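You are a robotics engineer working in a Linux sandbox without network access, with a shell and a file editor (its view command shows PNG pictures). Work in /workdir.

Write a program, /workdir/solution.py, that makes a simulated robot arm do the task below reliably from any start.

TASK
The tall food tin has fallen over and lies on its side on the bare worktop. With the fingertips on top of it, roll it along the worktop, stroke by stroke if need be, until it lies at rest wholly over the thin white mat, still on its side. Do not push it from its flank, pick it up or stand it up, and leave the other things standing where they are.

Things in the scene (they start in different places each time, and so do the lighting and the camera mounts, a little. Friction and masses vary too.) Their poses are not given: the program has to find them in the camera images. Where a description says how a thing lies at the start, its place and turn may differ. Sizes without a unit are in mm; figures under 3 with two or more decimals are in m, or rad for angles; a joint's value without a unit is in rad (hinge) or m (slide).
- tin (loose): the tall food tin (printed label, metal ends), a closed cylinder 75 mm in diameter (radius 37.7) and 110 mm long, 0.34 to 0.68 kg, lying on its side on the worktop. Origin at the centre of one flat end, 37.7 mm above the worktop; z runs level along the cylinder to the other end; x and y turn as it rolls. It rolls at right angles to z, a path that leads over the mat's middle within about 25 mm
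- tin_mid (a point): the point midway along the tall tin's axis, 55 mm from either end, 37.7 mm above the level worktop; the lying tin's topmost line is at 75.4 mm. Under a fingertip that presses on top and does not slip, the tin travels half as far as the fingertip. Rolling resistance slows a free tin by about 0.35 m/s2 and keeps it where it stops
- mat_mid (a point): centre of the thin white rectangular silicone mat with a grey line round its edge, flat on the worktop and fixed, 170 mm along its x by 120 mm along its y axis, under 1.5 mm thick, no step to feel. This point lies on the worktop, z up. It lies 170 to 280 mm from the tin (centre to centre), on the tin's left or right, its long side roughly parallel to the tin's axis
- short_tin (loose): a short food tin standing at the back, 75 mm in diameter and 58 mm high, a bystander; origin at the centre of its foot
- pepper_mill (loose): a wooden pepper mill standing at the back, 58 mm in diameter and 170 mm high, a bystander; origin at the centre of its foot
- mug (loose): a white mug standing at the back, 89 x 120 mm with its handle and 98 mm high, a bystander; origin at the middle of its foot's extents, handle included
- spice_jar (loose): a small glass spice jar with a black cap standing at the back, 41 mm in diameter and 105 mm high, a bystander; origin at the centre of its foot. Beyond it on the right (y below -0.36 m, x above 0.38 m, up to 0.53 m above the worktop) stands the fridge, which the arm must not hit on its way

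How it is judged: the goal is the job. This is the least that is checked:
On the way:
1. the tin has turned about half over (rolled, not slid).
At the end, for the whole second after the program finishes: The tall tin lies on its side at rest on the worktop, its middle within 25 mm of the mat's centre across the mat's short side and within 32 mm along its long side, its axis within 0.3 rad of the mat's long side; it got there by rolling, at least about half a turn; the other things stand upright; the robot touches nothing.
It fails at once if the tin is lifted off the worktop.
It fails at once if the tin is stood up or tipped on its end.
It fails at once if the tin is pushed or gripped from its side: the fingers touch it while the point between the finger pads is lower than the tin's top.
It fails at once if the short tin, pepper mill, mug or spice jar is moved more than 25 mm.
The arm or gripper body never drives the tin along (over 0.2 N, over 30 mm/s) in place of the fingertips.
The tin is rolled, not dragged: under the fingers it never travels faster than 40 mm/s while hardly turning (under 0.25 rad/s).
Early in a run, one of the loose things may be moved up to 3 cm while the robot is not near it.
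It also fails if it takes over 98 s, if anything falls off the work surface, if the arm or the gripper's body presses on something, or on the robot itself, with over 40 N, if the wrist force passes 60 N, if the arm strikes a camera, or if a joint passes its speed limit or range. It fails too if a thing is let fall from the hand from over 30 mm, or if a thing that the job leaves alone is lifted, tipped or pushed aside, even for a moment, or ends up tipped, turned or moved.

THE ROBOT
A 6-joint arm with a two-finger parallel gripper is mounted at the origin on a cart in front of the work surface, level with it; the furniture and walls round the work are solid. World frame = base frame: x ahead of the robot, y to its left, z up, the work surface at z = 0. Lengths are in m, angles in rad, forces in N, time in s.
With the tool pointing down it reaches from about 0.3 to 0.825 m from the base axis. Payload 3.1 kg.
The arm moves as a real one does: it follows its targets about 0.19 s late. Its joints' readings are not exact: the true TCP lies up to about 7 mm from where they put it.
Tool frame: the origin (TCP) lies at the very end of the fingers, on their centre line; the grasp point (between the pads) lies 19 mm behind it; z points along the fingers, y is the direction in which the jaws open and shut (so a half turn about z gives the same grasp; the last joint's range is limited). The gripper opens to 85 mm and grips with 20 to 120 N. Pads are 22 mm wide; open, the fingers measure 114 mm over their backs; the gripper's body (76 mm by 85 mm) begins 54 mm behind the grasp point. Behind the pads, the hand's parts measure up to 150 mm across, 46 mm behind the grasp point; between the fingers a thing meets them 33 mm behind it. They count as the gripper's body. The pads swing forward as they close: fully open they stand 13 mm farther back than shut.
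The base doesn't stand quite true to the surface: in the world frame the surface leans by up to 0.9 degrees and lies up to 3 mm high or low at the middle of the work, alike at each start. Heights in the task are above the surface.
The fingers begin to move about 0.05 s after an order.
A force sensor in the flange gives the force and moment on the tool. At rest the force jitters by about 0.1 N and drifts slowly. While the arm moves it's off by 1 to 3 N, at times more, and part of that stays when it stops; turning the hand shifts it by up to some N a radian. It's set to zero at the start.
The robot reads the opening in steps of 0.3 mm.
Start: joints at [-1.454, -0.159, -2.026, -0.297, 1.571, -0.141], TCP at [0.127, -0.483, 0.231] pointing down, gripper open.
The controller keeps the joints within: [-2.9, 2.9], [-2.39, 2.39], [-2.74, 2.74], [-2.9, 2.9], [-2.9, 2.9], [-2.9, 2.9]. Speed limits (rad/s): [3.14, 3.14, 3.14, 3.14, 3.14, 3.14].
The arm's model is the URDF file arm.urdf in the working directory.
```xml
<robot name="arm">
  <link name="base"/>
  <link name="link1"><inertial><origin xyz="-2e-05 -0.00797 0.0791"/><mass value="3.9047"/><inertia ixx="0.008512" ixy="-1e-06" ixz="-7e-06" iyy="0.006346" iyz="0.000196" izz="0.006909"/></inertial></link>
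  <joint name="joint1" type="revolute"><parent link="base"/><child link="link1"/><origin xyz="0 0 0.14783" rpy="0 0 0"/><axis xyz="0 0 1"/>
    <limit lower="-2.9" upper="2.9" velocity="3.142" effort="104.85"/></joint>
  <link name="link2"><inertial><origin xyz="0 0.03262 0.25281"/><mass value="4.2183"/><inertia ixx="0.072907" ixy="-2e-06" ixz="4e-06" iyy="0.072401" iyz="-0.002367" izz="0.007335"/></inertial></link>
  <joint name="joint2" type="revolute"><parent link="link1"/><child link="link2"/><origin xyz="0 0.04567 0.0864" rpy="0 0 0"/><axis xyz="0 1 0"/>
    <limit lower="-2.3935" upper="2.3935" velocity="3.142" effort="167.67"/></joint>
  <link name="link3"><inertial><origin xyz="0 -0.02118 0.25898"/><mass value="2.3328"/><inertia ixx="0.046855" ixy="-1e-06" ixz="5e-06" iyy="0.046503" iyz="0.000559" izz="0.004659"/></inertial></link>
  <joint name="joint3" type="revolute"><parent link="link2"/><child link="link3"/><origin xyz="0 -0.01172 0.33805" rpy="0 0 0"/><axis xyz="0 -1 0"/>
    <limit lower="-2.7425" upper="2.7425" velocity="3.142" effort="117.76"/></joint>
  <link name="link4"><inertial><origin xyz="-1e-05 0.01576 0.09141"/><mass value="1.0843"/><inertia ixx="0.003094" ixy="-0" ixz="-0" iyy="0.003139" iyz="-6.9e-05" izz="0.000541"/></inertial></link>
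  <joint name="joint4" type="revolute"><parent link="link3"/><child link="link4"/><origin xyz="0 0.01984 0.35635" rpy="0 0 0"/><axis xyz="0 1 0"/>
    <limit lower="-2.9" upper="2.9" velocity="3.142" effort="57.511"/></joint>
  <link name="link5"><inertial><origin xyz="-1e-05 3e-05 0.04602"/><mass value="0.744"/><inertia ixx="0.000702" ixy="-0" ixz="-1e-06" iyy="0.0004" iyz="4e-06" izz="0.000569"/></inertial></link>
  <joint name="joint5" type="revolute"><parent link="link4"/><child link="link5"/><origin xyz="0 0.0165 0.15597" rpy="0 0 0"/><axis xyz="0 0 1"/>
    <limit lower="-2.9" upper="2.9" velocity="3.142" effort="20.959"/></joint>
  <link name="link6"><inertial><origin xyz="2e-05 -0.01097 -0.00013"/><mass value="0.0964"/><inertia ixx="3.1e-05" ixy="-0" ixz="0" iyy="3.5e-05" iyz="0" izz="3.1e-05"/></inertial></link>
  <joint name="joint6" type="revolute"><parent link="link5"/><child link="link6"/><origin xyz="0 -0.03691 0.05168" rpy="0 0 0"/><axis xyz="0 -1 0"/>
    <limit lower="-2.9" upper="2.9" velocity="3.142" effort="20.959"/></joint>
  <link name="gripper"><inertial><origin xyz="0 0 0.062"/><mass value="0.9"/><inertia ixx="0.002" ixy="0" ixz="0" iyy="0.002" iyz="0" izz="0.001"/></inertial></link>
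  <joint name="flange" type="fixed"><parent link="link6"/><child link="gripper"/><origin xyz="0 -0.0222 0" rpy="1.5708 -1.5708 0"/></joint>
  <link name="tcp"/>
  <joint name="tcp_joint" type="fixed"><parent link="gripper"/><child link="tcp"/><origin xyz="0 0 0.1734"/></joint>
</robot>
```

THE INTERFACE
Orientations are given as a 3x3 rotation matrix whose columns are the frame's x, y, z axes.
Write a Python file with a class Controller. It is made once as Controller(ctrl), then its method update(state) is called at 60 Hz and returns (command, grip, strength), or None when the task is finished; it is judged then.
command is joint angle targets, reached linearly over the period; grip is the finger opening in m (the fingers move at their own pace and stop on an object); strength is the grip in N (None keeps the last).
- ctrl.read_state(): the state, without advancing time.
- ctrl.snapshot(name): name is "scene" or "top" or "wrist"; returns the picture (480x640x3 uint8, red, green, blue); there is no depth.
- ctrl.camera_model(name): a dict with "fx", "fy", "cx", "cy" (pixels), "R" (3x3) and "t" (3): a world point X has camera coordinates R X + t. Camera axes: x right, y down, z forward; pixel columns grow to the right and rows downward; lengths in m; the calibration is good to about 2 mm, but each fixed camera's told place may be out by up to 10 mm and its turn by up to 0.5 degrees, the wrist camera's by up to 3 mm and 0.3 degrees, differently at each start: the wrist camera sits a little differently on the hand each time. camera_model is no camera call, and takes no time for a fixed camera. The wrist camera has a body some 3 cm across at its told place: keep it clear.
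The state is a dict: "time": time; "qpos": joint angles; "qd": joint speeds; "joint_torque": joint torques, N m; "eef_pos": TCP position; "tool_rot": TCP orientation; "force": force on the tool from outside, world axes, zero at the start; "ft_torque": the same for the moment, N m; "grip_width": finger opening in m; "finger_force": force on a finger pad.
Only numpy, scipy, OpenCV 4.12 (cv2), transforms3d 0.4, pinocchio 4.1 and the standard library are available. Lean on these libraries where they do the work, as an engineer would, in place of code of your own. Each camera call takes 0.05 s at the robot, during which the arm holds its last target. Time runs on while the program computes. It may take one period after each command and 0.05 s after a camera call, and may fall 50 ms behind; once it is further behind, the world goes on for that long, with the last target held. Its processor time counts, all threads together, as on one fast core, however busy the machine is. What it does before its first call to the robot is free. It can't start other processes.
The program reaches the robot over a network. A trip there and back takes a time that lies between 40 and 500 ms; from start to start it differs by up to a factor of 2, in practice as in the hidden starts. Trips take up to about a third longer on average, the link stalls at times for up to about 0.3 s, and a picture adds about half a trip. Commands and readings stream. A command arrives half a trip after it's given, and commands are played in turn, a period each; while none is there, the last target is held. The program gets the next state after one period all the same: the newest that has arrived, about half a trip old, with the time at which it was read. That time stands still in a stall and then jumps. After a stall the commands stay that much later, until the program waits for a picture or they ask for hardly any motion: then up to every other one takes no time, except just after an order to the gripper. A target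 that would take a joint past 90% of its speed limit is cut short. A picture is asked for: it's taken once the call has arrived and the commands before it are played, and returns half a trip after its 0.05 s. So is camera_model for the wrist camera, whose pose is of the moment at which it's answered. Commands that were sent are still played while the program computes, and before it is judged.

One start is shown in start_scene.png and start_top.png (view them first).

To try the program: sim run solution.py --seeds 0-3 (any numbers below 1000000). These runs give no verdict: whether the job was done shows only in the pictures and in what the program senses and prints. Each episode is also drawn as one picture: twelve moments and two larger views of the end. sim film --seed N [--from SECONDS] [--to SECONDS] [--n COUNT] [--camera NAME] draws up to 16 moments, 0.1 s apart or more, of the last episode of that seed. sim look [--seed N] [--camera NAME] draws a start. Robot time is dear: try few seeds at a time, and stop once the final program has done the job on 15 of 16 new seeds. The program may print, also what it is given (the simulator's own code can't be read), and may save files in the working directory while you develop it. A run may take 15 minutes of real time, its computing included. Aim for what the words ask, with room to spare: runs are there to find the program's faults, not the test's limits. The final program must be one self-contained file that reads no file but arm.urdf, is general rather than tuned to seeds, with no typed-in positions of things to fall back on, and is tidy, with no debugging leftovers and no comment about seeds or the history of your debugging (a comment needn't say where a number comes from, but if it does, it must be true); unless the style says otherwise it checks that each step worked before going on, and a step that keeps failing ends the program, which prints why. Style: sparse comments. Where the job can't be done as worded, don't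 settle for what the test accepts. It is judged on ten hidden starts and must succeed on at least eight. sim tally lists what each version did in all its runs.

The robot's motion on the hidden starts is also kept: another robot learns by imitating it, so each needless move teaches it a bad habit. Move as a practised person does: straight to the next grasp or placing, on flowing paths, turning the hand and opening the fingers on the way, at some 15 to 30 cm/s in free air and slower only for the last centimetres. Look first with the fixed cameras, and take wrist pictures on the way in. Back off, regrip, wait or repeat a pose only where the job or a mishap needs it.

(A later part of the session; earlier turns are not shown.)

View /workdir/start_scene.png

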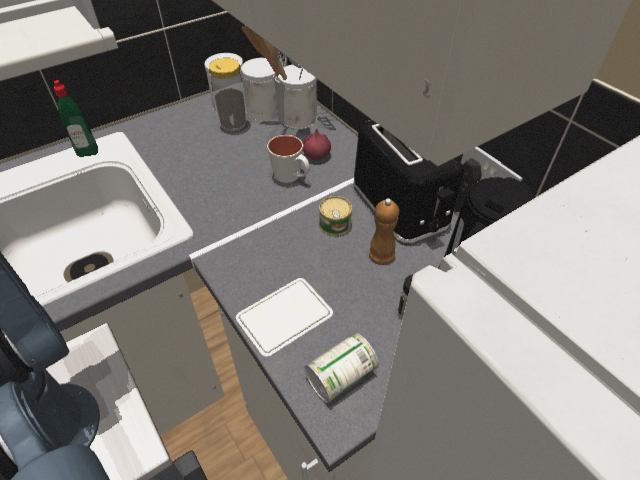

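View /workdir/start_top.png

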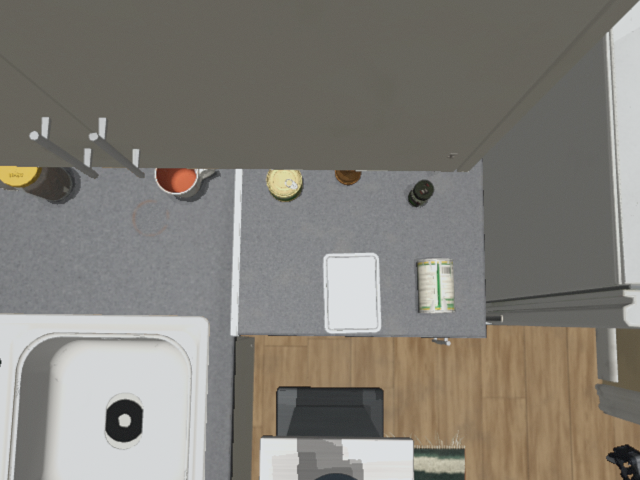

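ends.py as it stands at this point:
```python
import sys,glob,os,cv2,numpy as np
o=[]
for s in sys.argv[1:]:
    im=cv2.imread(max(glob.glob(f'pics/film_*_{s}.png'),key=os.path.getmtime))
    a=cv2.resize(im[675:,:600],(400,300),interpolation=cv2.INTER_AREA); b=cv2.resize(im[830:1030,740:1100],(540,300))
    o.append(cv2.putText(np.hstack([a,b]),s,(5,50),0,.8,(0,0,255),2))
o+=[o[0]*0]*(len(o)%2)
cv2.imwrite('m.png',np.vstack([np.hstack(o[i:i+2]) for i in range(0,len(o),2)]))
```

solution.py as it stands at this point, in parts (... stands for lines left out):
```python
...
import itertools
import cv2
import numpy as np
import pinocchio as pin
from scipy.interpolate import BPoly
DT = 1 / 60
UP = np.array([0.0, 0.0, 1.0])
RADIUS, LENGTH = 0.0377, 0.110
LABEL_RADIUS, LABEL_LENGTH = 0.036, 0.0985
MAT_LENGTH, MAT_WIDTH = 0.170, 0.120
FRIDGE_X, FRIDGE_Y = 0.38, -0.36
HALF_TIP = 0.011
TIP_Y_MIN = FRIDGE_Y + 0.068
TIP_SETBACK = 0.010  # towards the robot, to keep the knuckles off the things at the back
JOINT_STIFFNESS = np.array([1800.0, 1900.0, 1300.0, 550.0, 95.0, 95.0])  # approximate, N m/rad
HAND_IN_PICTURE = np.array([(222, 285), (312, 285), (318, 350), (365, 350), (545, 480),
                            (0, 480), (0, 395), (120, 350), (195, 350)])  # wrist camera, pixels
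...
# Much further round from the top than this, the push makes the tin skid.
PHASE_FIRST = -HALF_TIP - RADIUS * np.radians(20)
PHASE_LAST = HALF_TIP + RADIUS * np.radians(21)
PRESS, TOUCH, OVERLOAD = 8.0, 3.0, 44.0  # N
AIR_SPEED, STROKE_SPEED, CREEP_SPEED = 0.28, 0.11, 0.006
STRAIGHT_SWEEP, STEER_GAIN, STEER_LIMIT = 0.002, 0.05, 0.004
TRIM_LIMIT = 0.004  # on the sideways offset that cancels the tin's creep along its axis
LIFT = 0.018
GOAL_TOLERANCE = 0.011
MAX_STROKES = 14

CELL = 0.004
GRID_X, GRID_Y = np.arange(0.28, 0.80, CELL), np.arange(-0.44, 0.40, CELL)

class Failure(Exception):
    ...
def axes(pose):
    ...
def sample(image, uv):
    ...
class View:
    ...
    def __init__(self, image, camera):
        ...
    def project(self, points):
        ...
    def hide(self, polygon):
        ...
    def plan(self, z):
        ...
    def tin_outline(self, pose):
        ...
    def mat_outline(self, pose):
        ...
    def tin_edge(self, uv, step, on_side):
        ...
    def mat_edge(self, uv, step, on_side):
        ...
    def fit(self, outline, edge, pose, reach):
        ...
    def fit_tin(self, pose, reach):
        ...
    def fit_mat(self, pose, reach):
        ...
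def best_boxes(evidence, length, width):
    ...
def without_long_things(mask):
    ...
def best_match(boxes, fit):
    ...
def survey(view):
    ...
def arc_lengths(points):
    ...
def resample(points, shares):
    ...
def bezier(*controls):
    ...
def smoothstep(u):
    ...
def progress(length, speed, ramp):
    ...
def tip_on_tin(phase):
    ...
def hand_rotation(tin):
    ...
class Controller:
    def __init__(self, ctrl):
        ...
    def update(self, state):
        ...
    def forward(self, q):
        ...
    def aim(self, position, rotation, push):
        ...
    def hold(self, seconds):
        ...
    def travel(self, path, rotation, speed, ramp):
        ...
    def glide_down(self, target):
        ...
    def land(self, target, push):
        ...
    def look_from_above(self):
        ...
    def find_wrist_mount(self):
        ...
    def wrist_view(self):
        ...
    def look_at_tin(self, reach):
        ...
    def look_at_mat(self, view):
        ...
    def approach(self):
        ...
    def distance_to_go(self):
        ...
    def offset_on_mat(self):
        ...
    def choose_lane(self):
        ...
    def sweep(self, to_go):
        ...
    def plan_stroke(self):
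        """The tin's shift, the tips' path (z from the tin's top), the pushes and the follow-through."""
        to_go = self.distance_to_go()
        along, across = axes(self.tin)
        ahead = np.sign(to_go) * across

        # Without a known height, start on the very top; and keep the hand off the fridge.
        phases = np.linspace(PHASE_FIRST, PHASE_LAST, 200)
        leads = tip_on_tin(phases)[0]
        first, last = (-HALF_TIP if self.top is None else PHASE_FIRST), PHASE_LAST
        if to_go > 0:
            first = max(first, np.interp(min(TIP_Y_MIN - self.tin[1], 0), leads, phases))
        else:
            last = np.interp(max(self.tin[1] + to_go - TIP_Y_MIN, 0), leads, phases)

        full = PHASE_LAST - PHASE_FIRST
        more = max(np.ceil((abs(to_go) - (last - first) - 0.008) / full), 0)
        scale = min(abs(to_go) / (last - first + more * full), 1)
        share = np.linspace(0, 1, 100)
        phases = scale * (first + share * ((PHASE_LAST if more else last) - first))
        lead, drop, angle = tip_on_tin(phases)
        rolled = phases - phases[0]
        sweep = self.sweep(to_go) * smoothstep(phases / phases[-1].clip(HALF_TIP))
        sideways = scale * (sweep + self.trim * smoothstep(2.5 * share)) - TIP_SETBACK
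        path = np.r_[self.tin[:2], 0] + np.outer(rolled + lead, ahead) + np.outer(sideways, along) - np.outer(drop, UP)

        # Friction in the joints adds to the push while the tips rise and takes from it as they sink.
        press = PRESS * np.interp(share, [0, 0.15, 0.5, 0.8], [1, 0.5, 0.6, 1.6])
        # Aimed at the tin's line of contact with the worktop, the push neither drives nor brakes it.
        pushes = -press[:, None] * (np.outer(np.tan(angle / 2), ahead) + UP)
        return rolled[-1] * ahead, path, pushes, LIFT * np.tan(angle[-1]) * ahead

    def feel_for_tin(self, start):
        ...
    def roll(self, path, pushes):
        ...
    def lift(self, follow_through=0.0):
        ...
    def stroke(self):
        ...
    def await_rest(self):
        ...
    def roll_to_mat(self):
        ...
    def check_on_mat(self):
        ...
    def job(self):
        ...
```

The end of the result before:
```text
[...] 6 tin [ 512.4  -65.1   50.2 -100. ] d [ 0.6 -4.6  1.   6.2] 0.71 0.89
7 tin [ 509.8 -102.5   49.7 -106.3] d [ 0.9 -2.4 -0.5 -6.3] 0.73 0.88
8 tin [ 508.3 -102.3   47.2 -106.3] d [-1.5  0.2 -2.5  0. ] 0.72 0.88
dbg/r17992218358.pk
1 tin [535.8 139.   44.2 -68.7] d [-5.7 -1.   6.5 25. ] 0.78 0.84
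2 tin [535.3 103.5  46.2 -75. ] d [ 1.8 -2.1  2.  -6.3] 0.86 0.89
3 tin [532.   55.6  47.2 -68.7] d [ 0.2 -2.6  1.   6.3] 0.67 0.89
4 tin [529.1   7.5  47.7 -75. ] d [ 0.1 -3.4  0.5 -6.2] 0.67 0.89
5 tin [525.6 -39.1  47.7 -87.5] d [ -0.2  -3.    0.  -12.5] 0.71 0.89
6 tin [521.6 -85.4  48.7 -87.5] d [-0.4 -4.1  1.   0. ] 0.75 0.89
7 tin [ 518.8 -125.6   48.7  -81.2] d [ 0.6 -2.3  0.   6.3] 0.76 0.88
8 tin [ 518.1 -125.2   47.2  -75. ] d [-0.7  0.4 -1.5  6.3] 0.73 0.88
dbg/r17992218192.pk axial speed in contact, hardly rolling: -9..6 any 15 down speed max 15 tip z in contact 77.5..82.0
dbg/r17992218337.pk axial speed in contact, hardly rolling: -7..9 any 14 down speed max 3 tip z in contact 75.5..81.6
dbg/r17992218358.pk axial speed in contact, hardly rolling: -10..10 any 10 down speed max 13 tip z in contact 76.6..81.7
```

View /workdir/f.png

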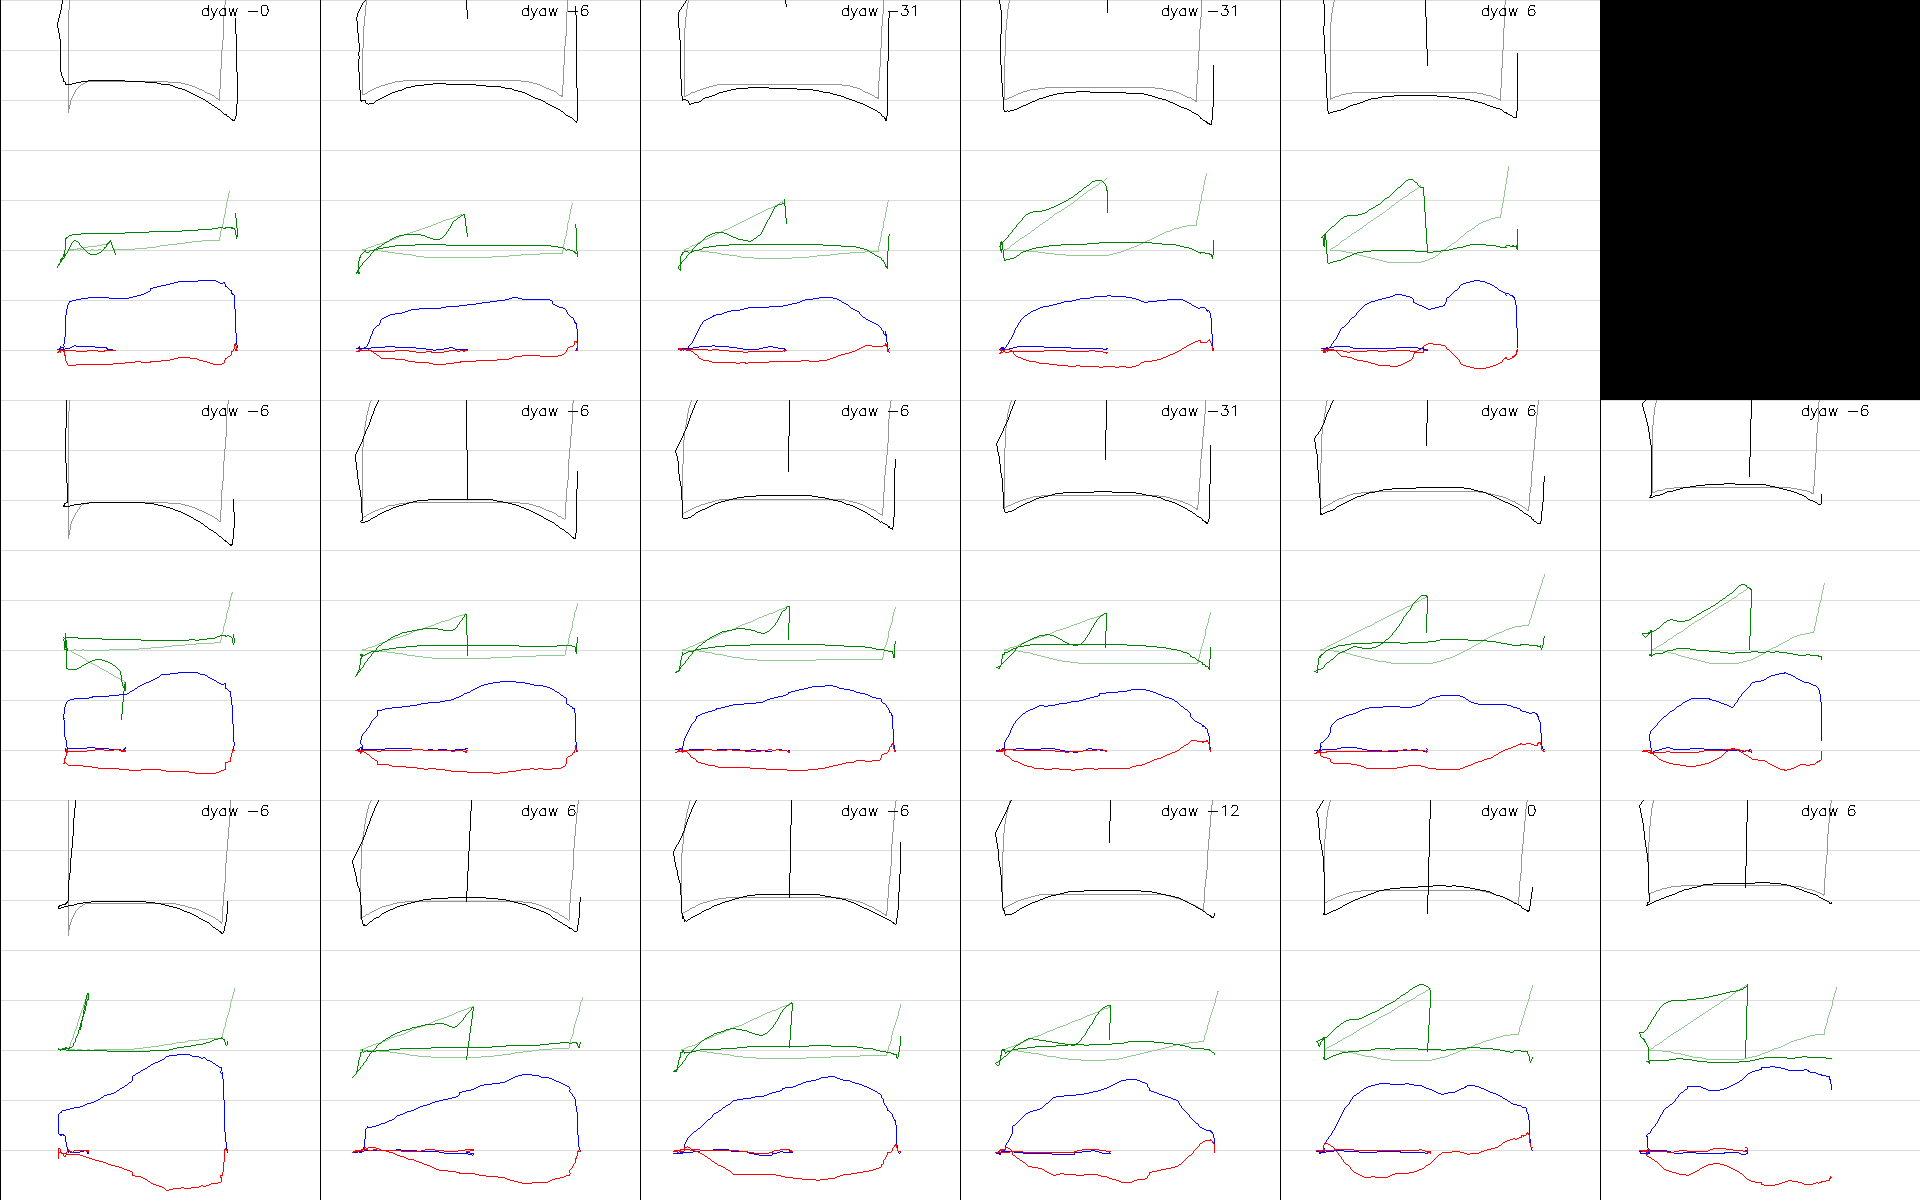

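```bash
cd /workdir; python - <<'E'
s=open('solution.py').read()
def rep(a,b):
    global s
    assert s.count(a)==1,a
    s=s.replace(a,b)
rep('''        full = PHASE_LAST - PHASE_FIRST
        more = max(np.ceil((abs(to_go) - (last - first) - 0.008) / full), 0)
        scale = min(abs(to_go) / (last - first + more * full), 1)
''','''        # Share the distance evenly among as few strokes as will do.
        full = PHASE_LAST - PHASE_FIRST
        more = max(np.ceil((abs(to_go) - (last - first + RUN_ON) - 0.003) / (full + RUN_ON)), 0)
        scale = np.clip((abs(to_go) - (more + 1) * RUN_ON) / (last - first + more * full), 0.1, 1)
''')
rep("LIFT = 0.018","RUN_ON = 0.003  # the soft arm takes the tin this much further than a stroke asks\nLIFT = 0.018")
rep("first = max(first, np.interp(min(TIP_Y_MIN - self.tin[1], 0), leads, phases))","first = max(first, np.interp(min(TIP_Y_MIN - self.tin[1], 0), leads, phases))")
open('solution.py','w').write(s)
E
sim run solution.py --seeds 2000-2007 | grep -v -e drawn -e printed; python ends.py $(seq 2000 2007)
```

View /workdir/m.png

```text
seed 2000: ran (23.2 s, 1.08 s of it while the program computed)
  peaks (forces smoothed over 0.04 s; joint_speed as a share of its limit): {'wrist_N': 26.13, 'joint_speed': 0.32}
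    The tin rests -7 mm along, -2 mm across and 0.04 rad from the mat's middle.
seed 2001: ran (25.67 s, 0.94 s of it while the program computed)
  peaks (forces smoothed over 0.04 s; joint_speed as a share of its limit): {'wrist_N': 25.71, 'joint_speed': 0.39}
    The tin rests -1 mm along, -0 mm across and 0.03 rad from the mat's middle.
seed 2002: ran (21.07 s, 0.92 s of it while the program computed)
  peaks (forces smoothed over 0.04 s; joint_speed as a share of its limit): {'wrist_N': 29.68, 'joint_speed': 0.28}
    The tin rests -5 mm along, 3 mm across and 0.03 rad from the mat's middle.
seed 2003: ran (20.62 s, 1.18 s of it while the program computed)
  peaks (forces smoothed over 0.04 s; joint_speed as a share of its limit): {'wrist_N': 20.9, 'joint_speed': 0.48}
    The tin rests -8 mm along, -3 mm across and 0.02 rad from the mat's middle.
seed 2004: ran (24.97 s, 1.27 s of it while the program computed)
  peaks (forces smoothed over 0.04 s; joint_speed as a share of its limit): {'wrist_N': 31.92, 'joint_speed': 0.27}
    The tin rests 4 mm along, -2 mm across and -0.05 rad from the mat's middle.
seed 2005: ran (24.61 s, 1.27 s of it while the program computed)
  peaks (forces smoothed over 0.04 s; joint_speed as a share of its limit): {'wrist_N': 32.24, 'joint_speed': 0.26}
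    The tin rests -10 mm along, -1 mm across and -0.02 rad from the mat's middle.
seed 2006: ran (24.88 s, 1.11 s of it while the program computed)
  peaks (forces smoothed over 0.04 s; joint_speed as a share of its limit): {'wrist_N': 25.82, 'joint_speed': 0.25}
    The tin rests -0 mm along, 2 mm across and -0.04 rad from the mat's middle.
seed 2007: ran (20.88 s, 1.02 s of it while the program computed)
  peaks (forces smoothed over 0.04 s; joint_speed as a share of its limit): {'wrist_N': 29.48, 'joint_speed': 0.25}
    The tin rests -8 mm along, -1 mm across and -0.03 rad from the mat's middle.
8 run
```

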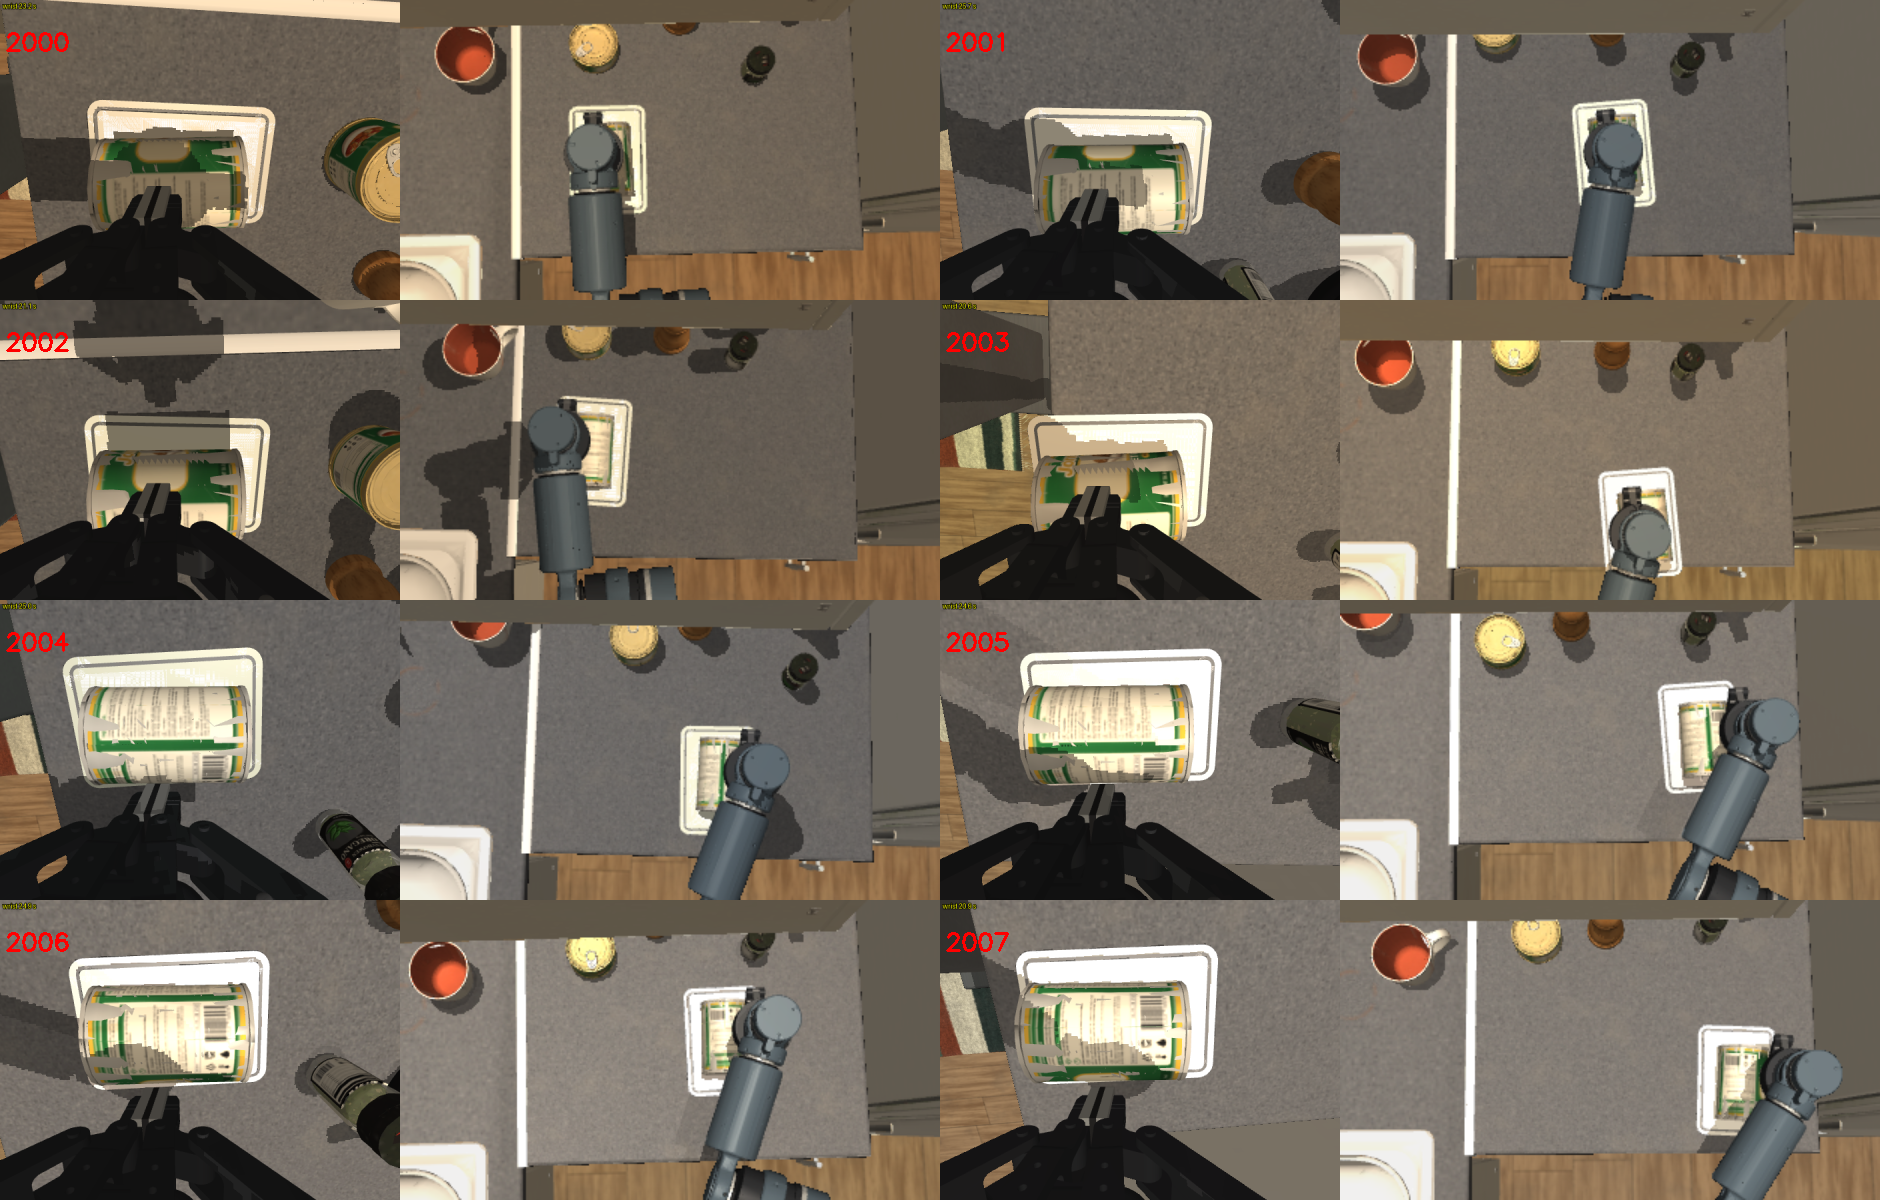

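```bash
cd /workdir; sim run solution.py --seeds 2008-2015 | grep -v -e drawn -e printed; python ends.py $(seq 2008 2015)
cat > by.py <<'E'
import subprocess,cv2,numpy as np
o=[]
for s in range(2000,2016):
    p=subprocess.run(f'sim film --seed {s} --camera top --n 2'.split(),capture_output=True,text=True).stdout.split()[-1]
    im=cv2.imread(p); a,b=im[140:350,140:480],im[140:350,740:1080]
    o.append(cv2.putText(np.hstack([a,cv2.absdiff(a,b)*2]),str(s),(5,20),0,.6,(0,0,255),2))
o+=[o[0]*0]*2
cv2.imwrite('f.png',np.vstack([np.hstack(o[i:i+3]) for i in range(0,18,3)]))
E
python by.py; sim tally solution.py | tail -25
```

View /workdir/m.png

View /workdir/f.png

```text
seed 2008: ran (20.65 s, 0.9 s of it while the program computed)
  peaks (forces smoothed over 0.04 s; joint_speed as a share of its limit): {'wrist_N': 26.5, 'joint_speed': 0.41}
    The tin rests 4 mm along, -0 mm across and -0.01 rad from the mat's middle.
seed 2009: ran (24.12 s, 1.1 s of it while the program computed)
  peaks (forces smoothed over 0.04 s; joint_speed as a share of its limit): {'wrist_N': 24.61, 'joint_speed': 0.28}
    The tin rests -5 mm along, 5 mm across and -0.04 rad from the mat's middle.
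seed 2010: ran (20.63 s, 1.07 s of it while the program computed)
  peaks (forces smoothed over 0.04 s; joint_speed as a share of its limit): {'wrist_N': 32.03, 'joint_speed': 0.25}
    The tin rests -6 mm along, 2 mm across and -0.03 rad from the mat's middle.
seed 2011: ran (23.97 s, 1.04 s of it while the program computed)
  peaks (forces smoothed over 0.04 s; joint_speed as a share of its limit): {'wrist_N': 30.35, 'joint_speed': 0.35}
    The tin rests -15 mm along, 1 mm across and 0.09 rad from the mat's middle.
seed 2012: ran (28.38 s, 0.77 s of it while the program computed)
  peaks (forces smoothed over 0.04 s; joint_speed as a share of its limit): {'wrist_N': 29.25, 'joint_speed': 0.26}
    The tin rests 1 mm along, -1 mm across and -0.04 rad from the mat's middle.
seed 2013: ran (24.01 s, 0.84 s of it while the program computed)
  peaks (forces smoothed over 0.04 s; joint_speed as a share of its limit): {'wrist_N': 23.66, 'joint_speed': 0.38}
    The tin rests -16 mm along, -2 mm across and 0.07 rad from the mat's middle.
seed 2014: ran (28.26 s, 1.06 s of it while the program computed)
  peaks (forces smoothed over 0.04 s; joint_speed as a share of its limit): {'wrist_N': 29.34, 'joint_speed': 0.26}
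    The tin rests 4 mm along, -0 mm across and -0.04 rad from the mat's middle.
seed 2015: ran (21.09 s, 0.89 s of it while the program computed)
  peaks (forces smoothed over 0.04 s; joint_speed as a share of its limit): {'wrist_N': 25.15, 'joint_speed': 0.35}
    The tin rests 3 mm along, -1 mm across and 0.05 rad from the mat's middle.
8 run
version 1, probe.py: 1 runs, on seeds 0; peak wrist force 0 N, highest fall 0 mm, largest shift of a thing to be left alone 0 mm
version 2, exp1.py: 1 runs, on seeds 2; peak wrist force 30 N, highest fall 0 mm, largest shift of a thing to be left alone 0 mm
version 3, dev.py: 2 runs, on seeds 2-3; peak wrist force 32 N, highest fall 0 mm, largest shift of a thing to be left alone 0 mm
version 4, dev.py: 2 runs, on seeds 2-3; peak wrist force 32 N, highest fall 0 mm, largest shift of a thing to be left alone 0 mm
version 5, dev.py: 4 runs, on seeds 17,25,53,56; peak wrist force 34 N, highest fall 0 mm, largest shift of a thing to be left alone 0 mm
version 6, dev.py: 3 runs, on seeds 17,53,56; peak wrist force 26 N, highest fall 0 mm, largest shift of a thing to be left alone 0 mm
version 7, dev.py: 4 runs, on seeds 37,53,65,76; peak wrist force 27 N, highest fall 0 mm, largest shift of a thing to be left alone 0 mm
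version 8, dev.py: 4 runs, on seeds 33,52,76,83; peak wrist force 24 N, highest fall 0 mm, largest shift of a thing to be left alone 0 mm
version 9, solution.py: 7 runs, on seeds 52,1000-1005; peak wrist force 38 N, highest fall 0 mm, largest shift of a thing to be left alone 0 mm
version 10, dev.py: 2 runs, on seeds 1000,1004; peak wrist force 36 N, highest fall 0 mm, largest shift of a thing to be left alone 0 mm
version 11, dev.py: 3 runs, on seeds 1000,1003-1004; peak wrist force 36 N, highest fall 0 mm, largest shift of a thing to be left alone 0 mm
version 12, solution.py as it stands: 16 runs, on seeds 2000-2015; peak wrist force 32 N, highest fall 0 mm, largest shift of a thing to be left alone 0 mm
```

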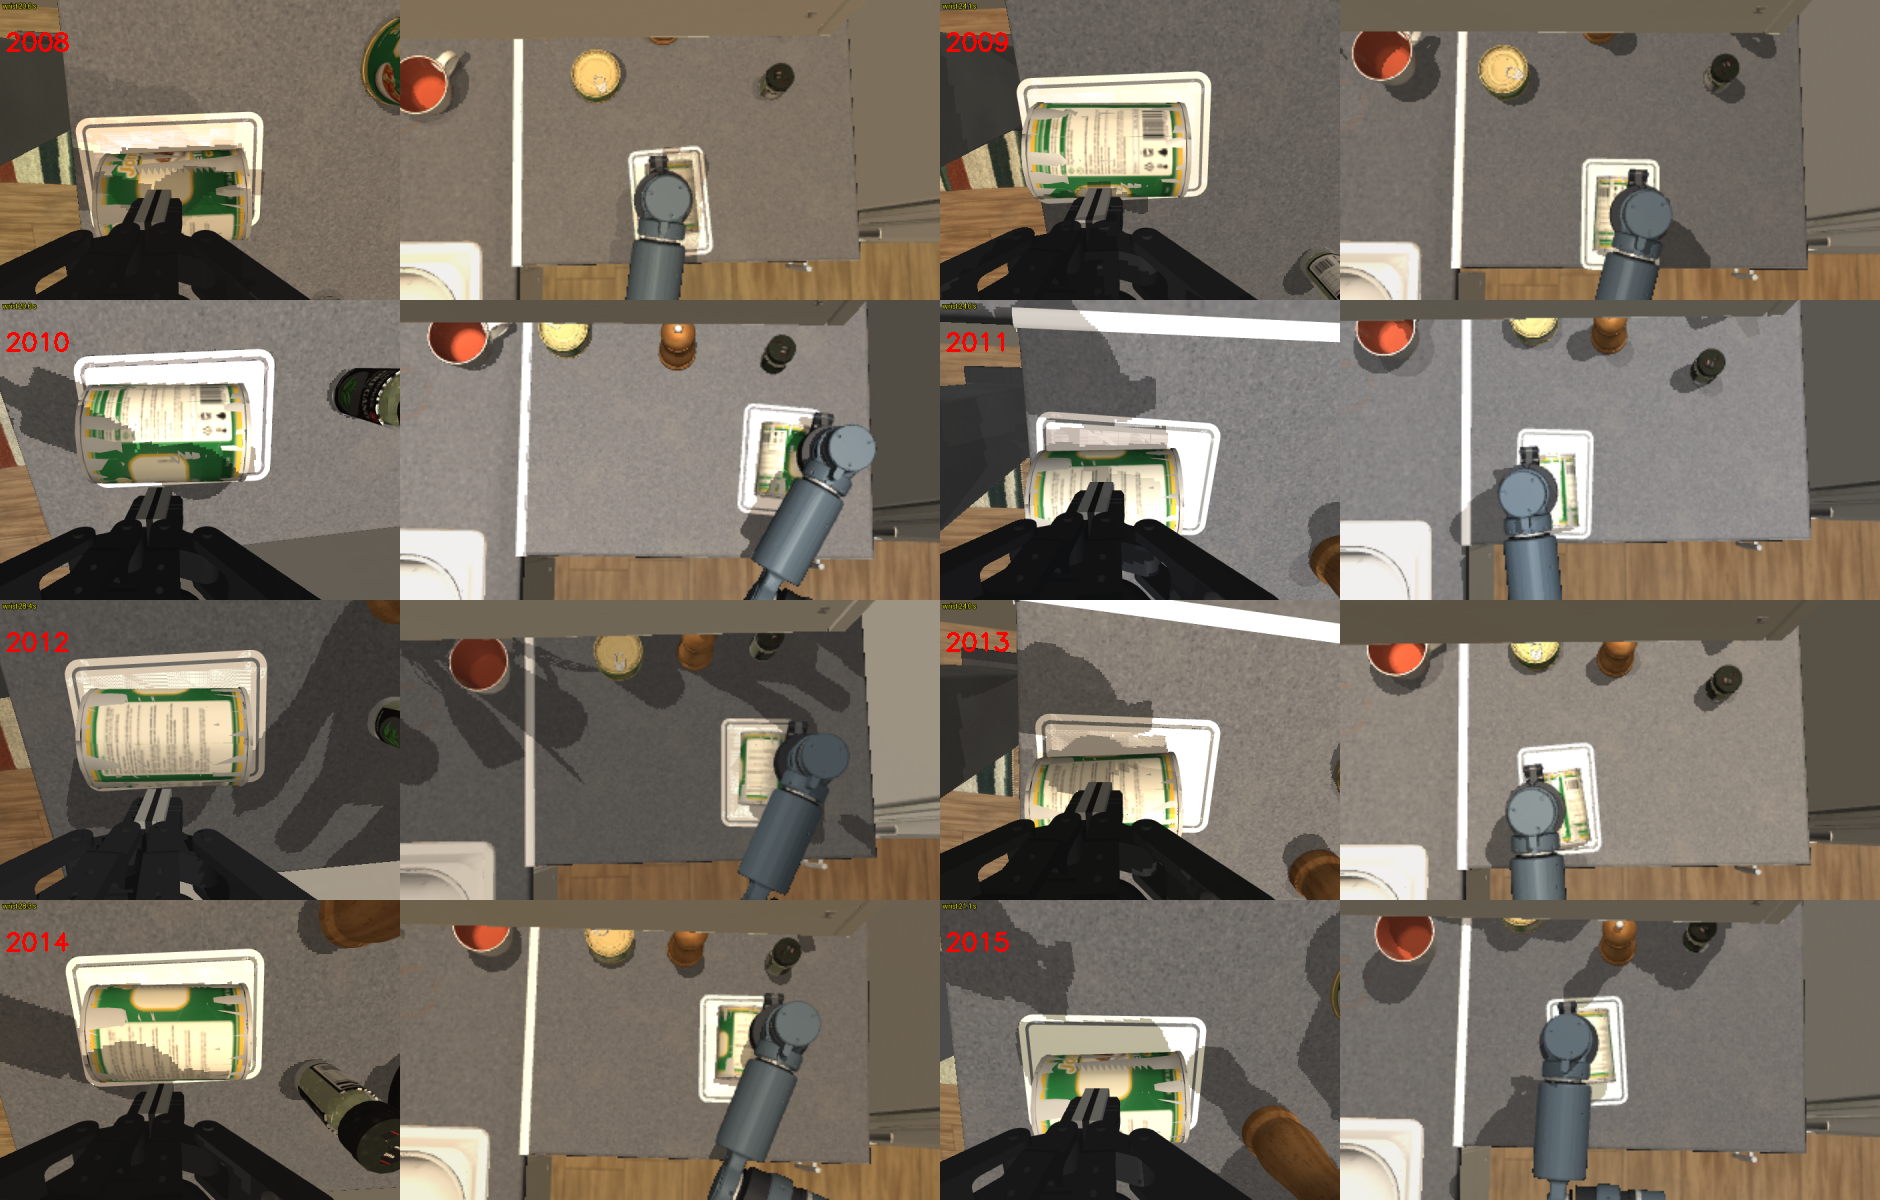

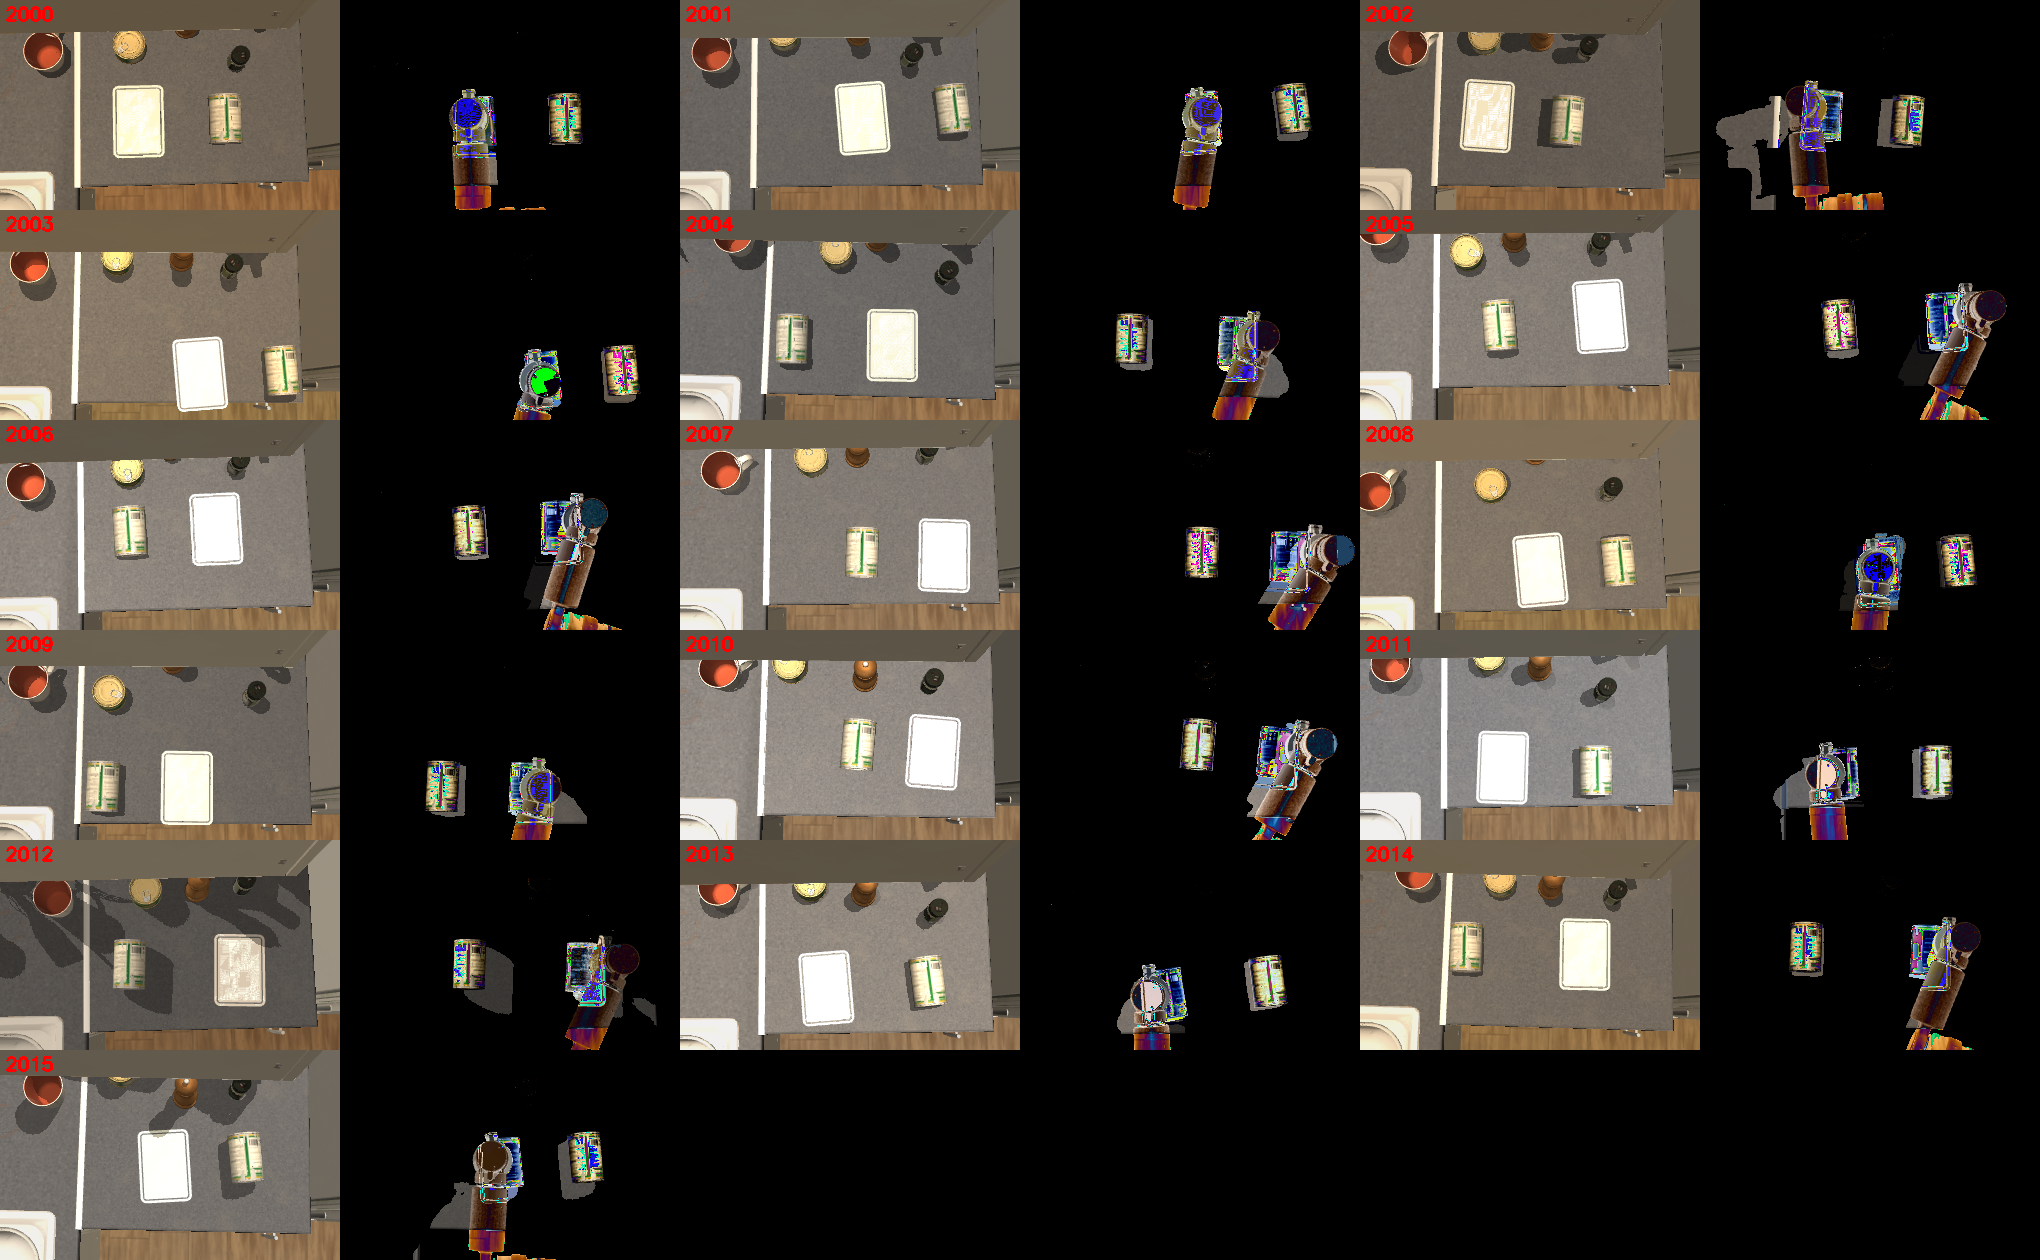

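```bash
cd /workdir; grep -n -i -E 'print\(|seed|debug|pickle|open\(|#' solution.py; mkdir -p /tmp/scratch; mv t*.py dev*.py exp1.py probe.py id*.py pl.py vis.py show.py refit.py ends.py by.py m*.png f*.png looks dbg /tmp/scratch/; rm -rf __pycache__; ls; sim tally solution.py | tail -1
```

```text
22:TIP_SETBACK = 0.010  # towards the robot, to keep the knuckles off the things at the back
23:JOINT_STIFFNESS = np.array([1800.0, 1900.0, 1300.0, 550.0, 95.0, 95.0])  # approximate, N m/rad
25:                            (0, 480), (0, 395), (120, 350), (195, 350)])  # wrist camera, pixels
27:# A stroke's phase is the tin's travel from where the fingertips are centred on it.
28:# Much further round from the top than this, the push makes the tin skid.
31:PRESS, TOUCH, OVERLOAD = 8.0, 3.0, 44.0  # N
34:TRIM_LIMIT = 0.004  # on the sideways offset that cancels the tin's creep along its axis
35:RUN_ON = 0.003  # the soft arm takes the tin this much further than a stroke asks
70:        # The label is yellower than the worktop, in light and in shadow. Channel 0 marks its strong
71:        # colours, channel 1 also its pale parts, which differ from the mat only by their print.
297:            turn *= 1 - 2 * np.pi / np.linalg.norm(turn)  # the way that joint 6 has room for
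332:        # The state that comes with a picture is a little younger than it.
394:        # Without a known height, start on the very top; and keep the hand off the fridge.
403:        # Share the distance evenly among as few strokes as will do.
415:        # Friction in the joints adds to the push while the tips rise and takes from it as they sink.
417:        # Aimed at the tin's line of contact with the worktop, the push neither drives nor brakes it.
490:        # A small disagreement is the overhead camera's error, shared by the mat; a large one is the tin's own.
518:        print(f"The tin rests {where}.")
525:            print(f"Stopped: {failure}.")
arm.urdf
pics
solution.py
start_scene.png
start_top.png
version 12, solution.py as it stands: 16 runs, on seeds 2000-2015; peak wrist force 32 N, highest fall 0 mm, largest shift of a thing to be left alone 0 mm
```

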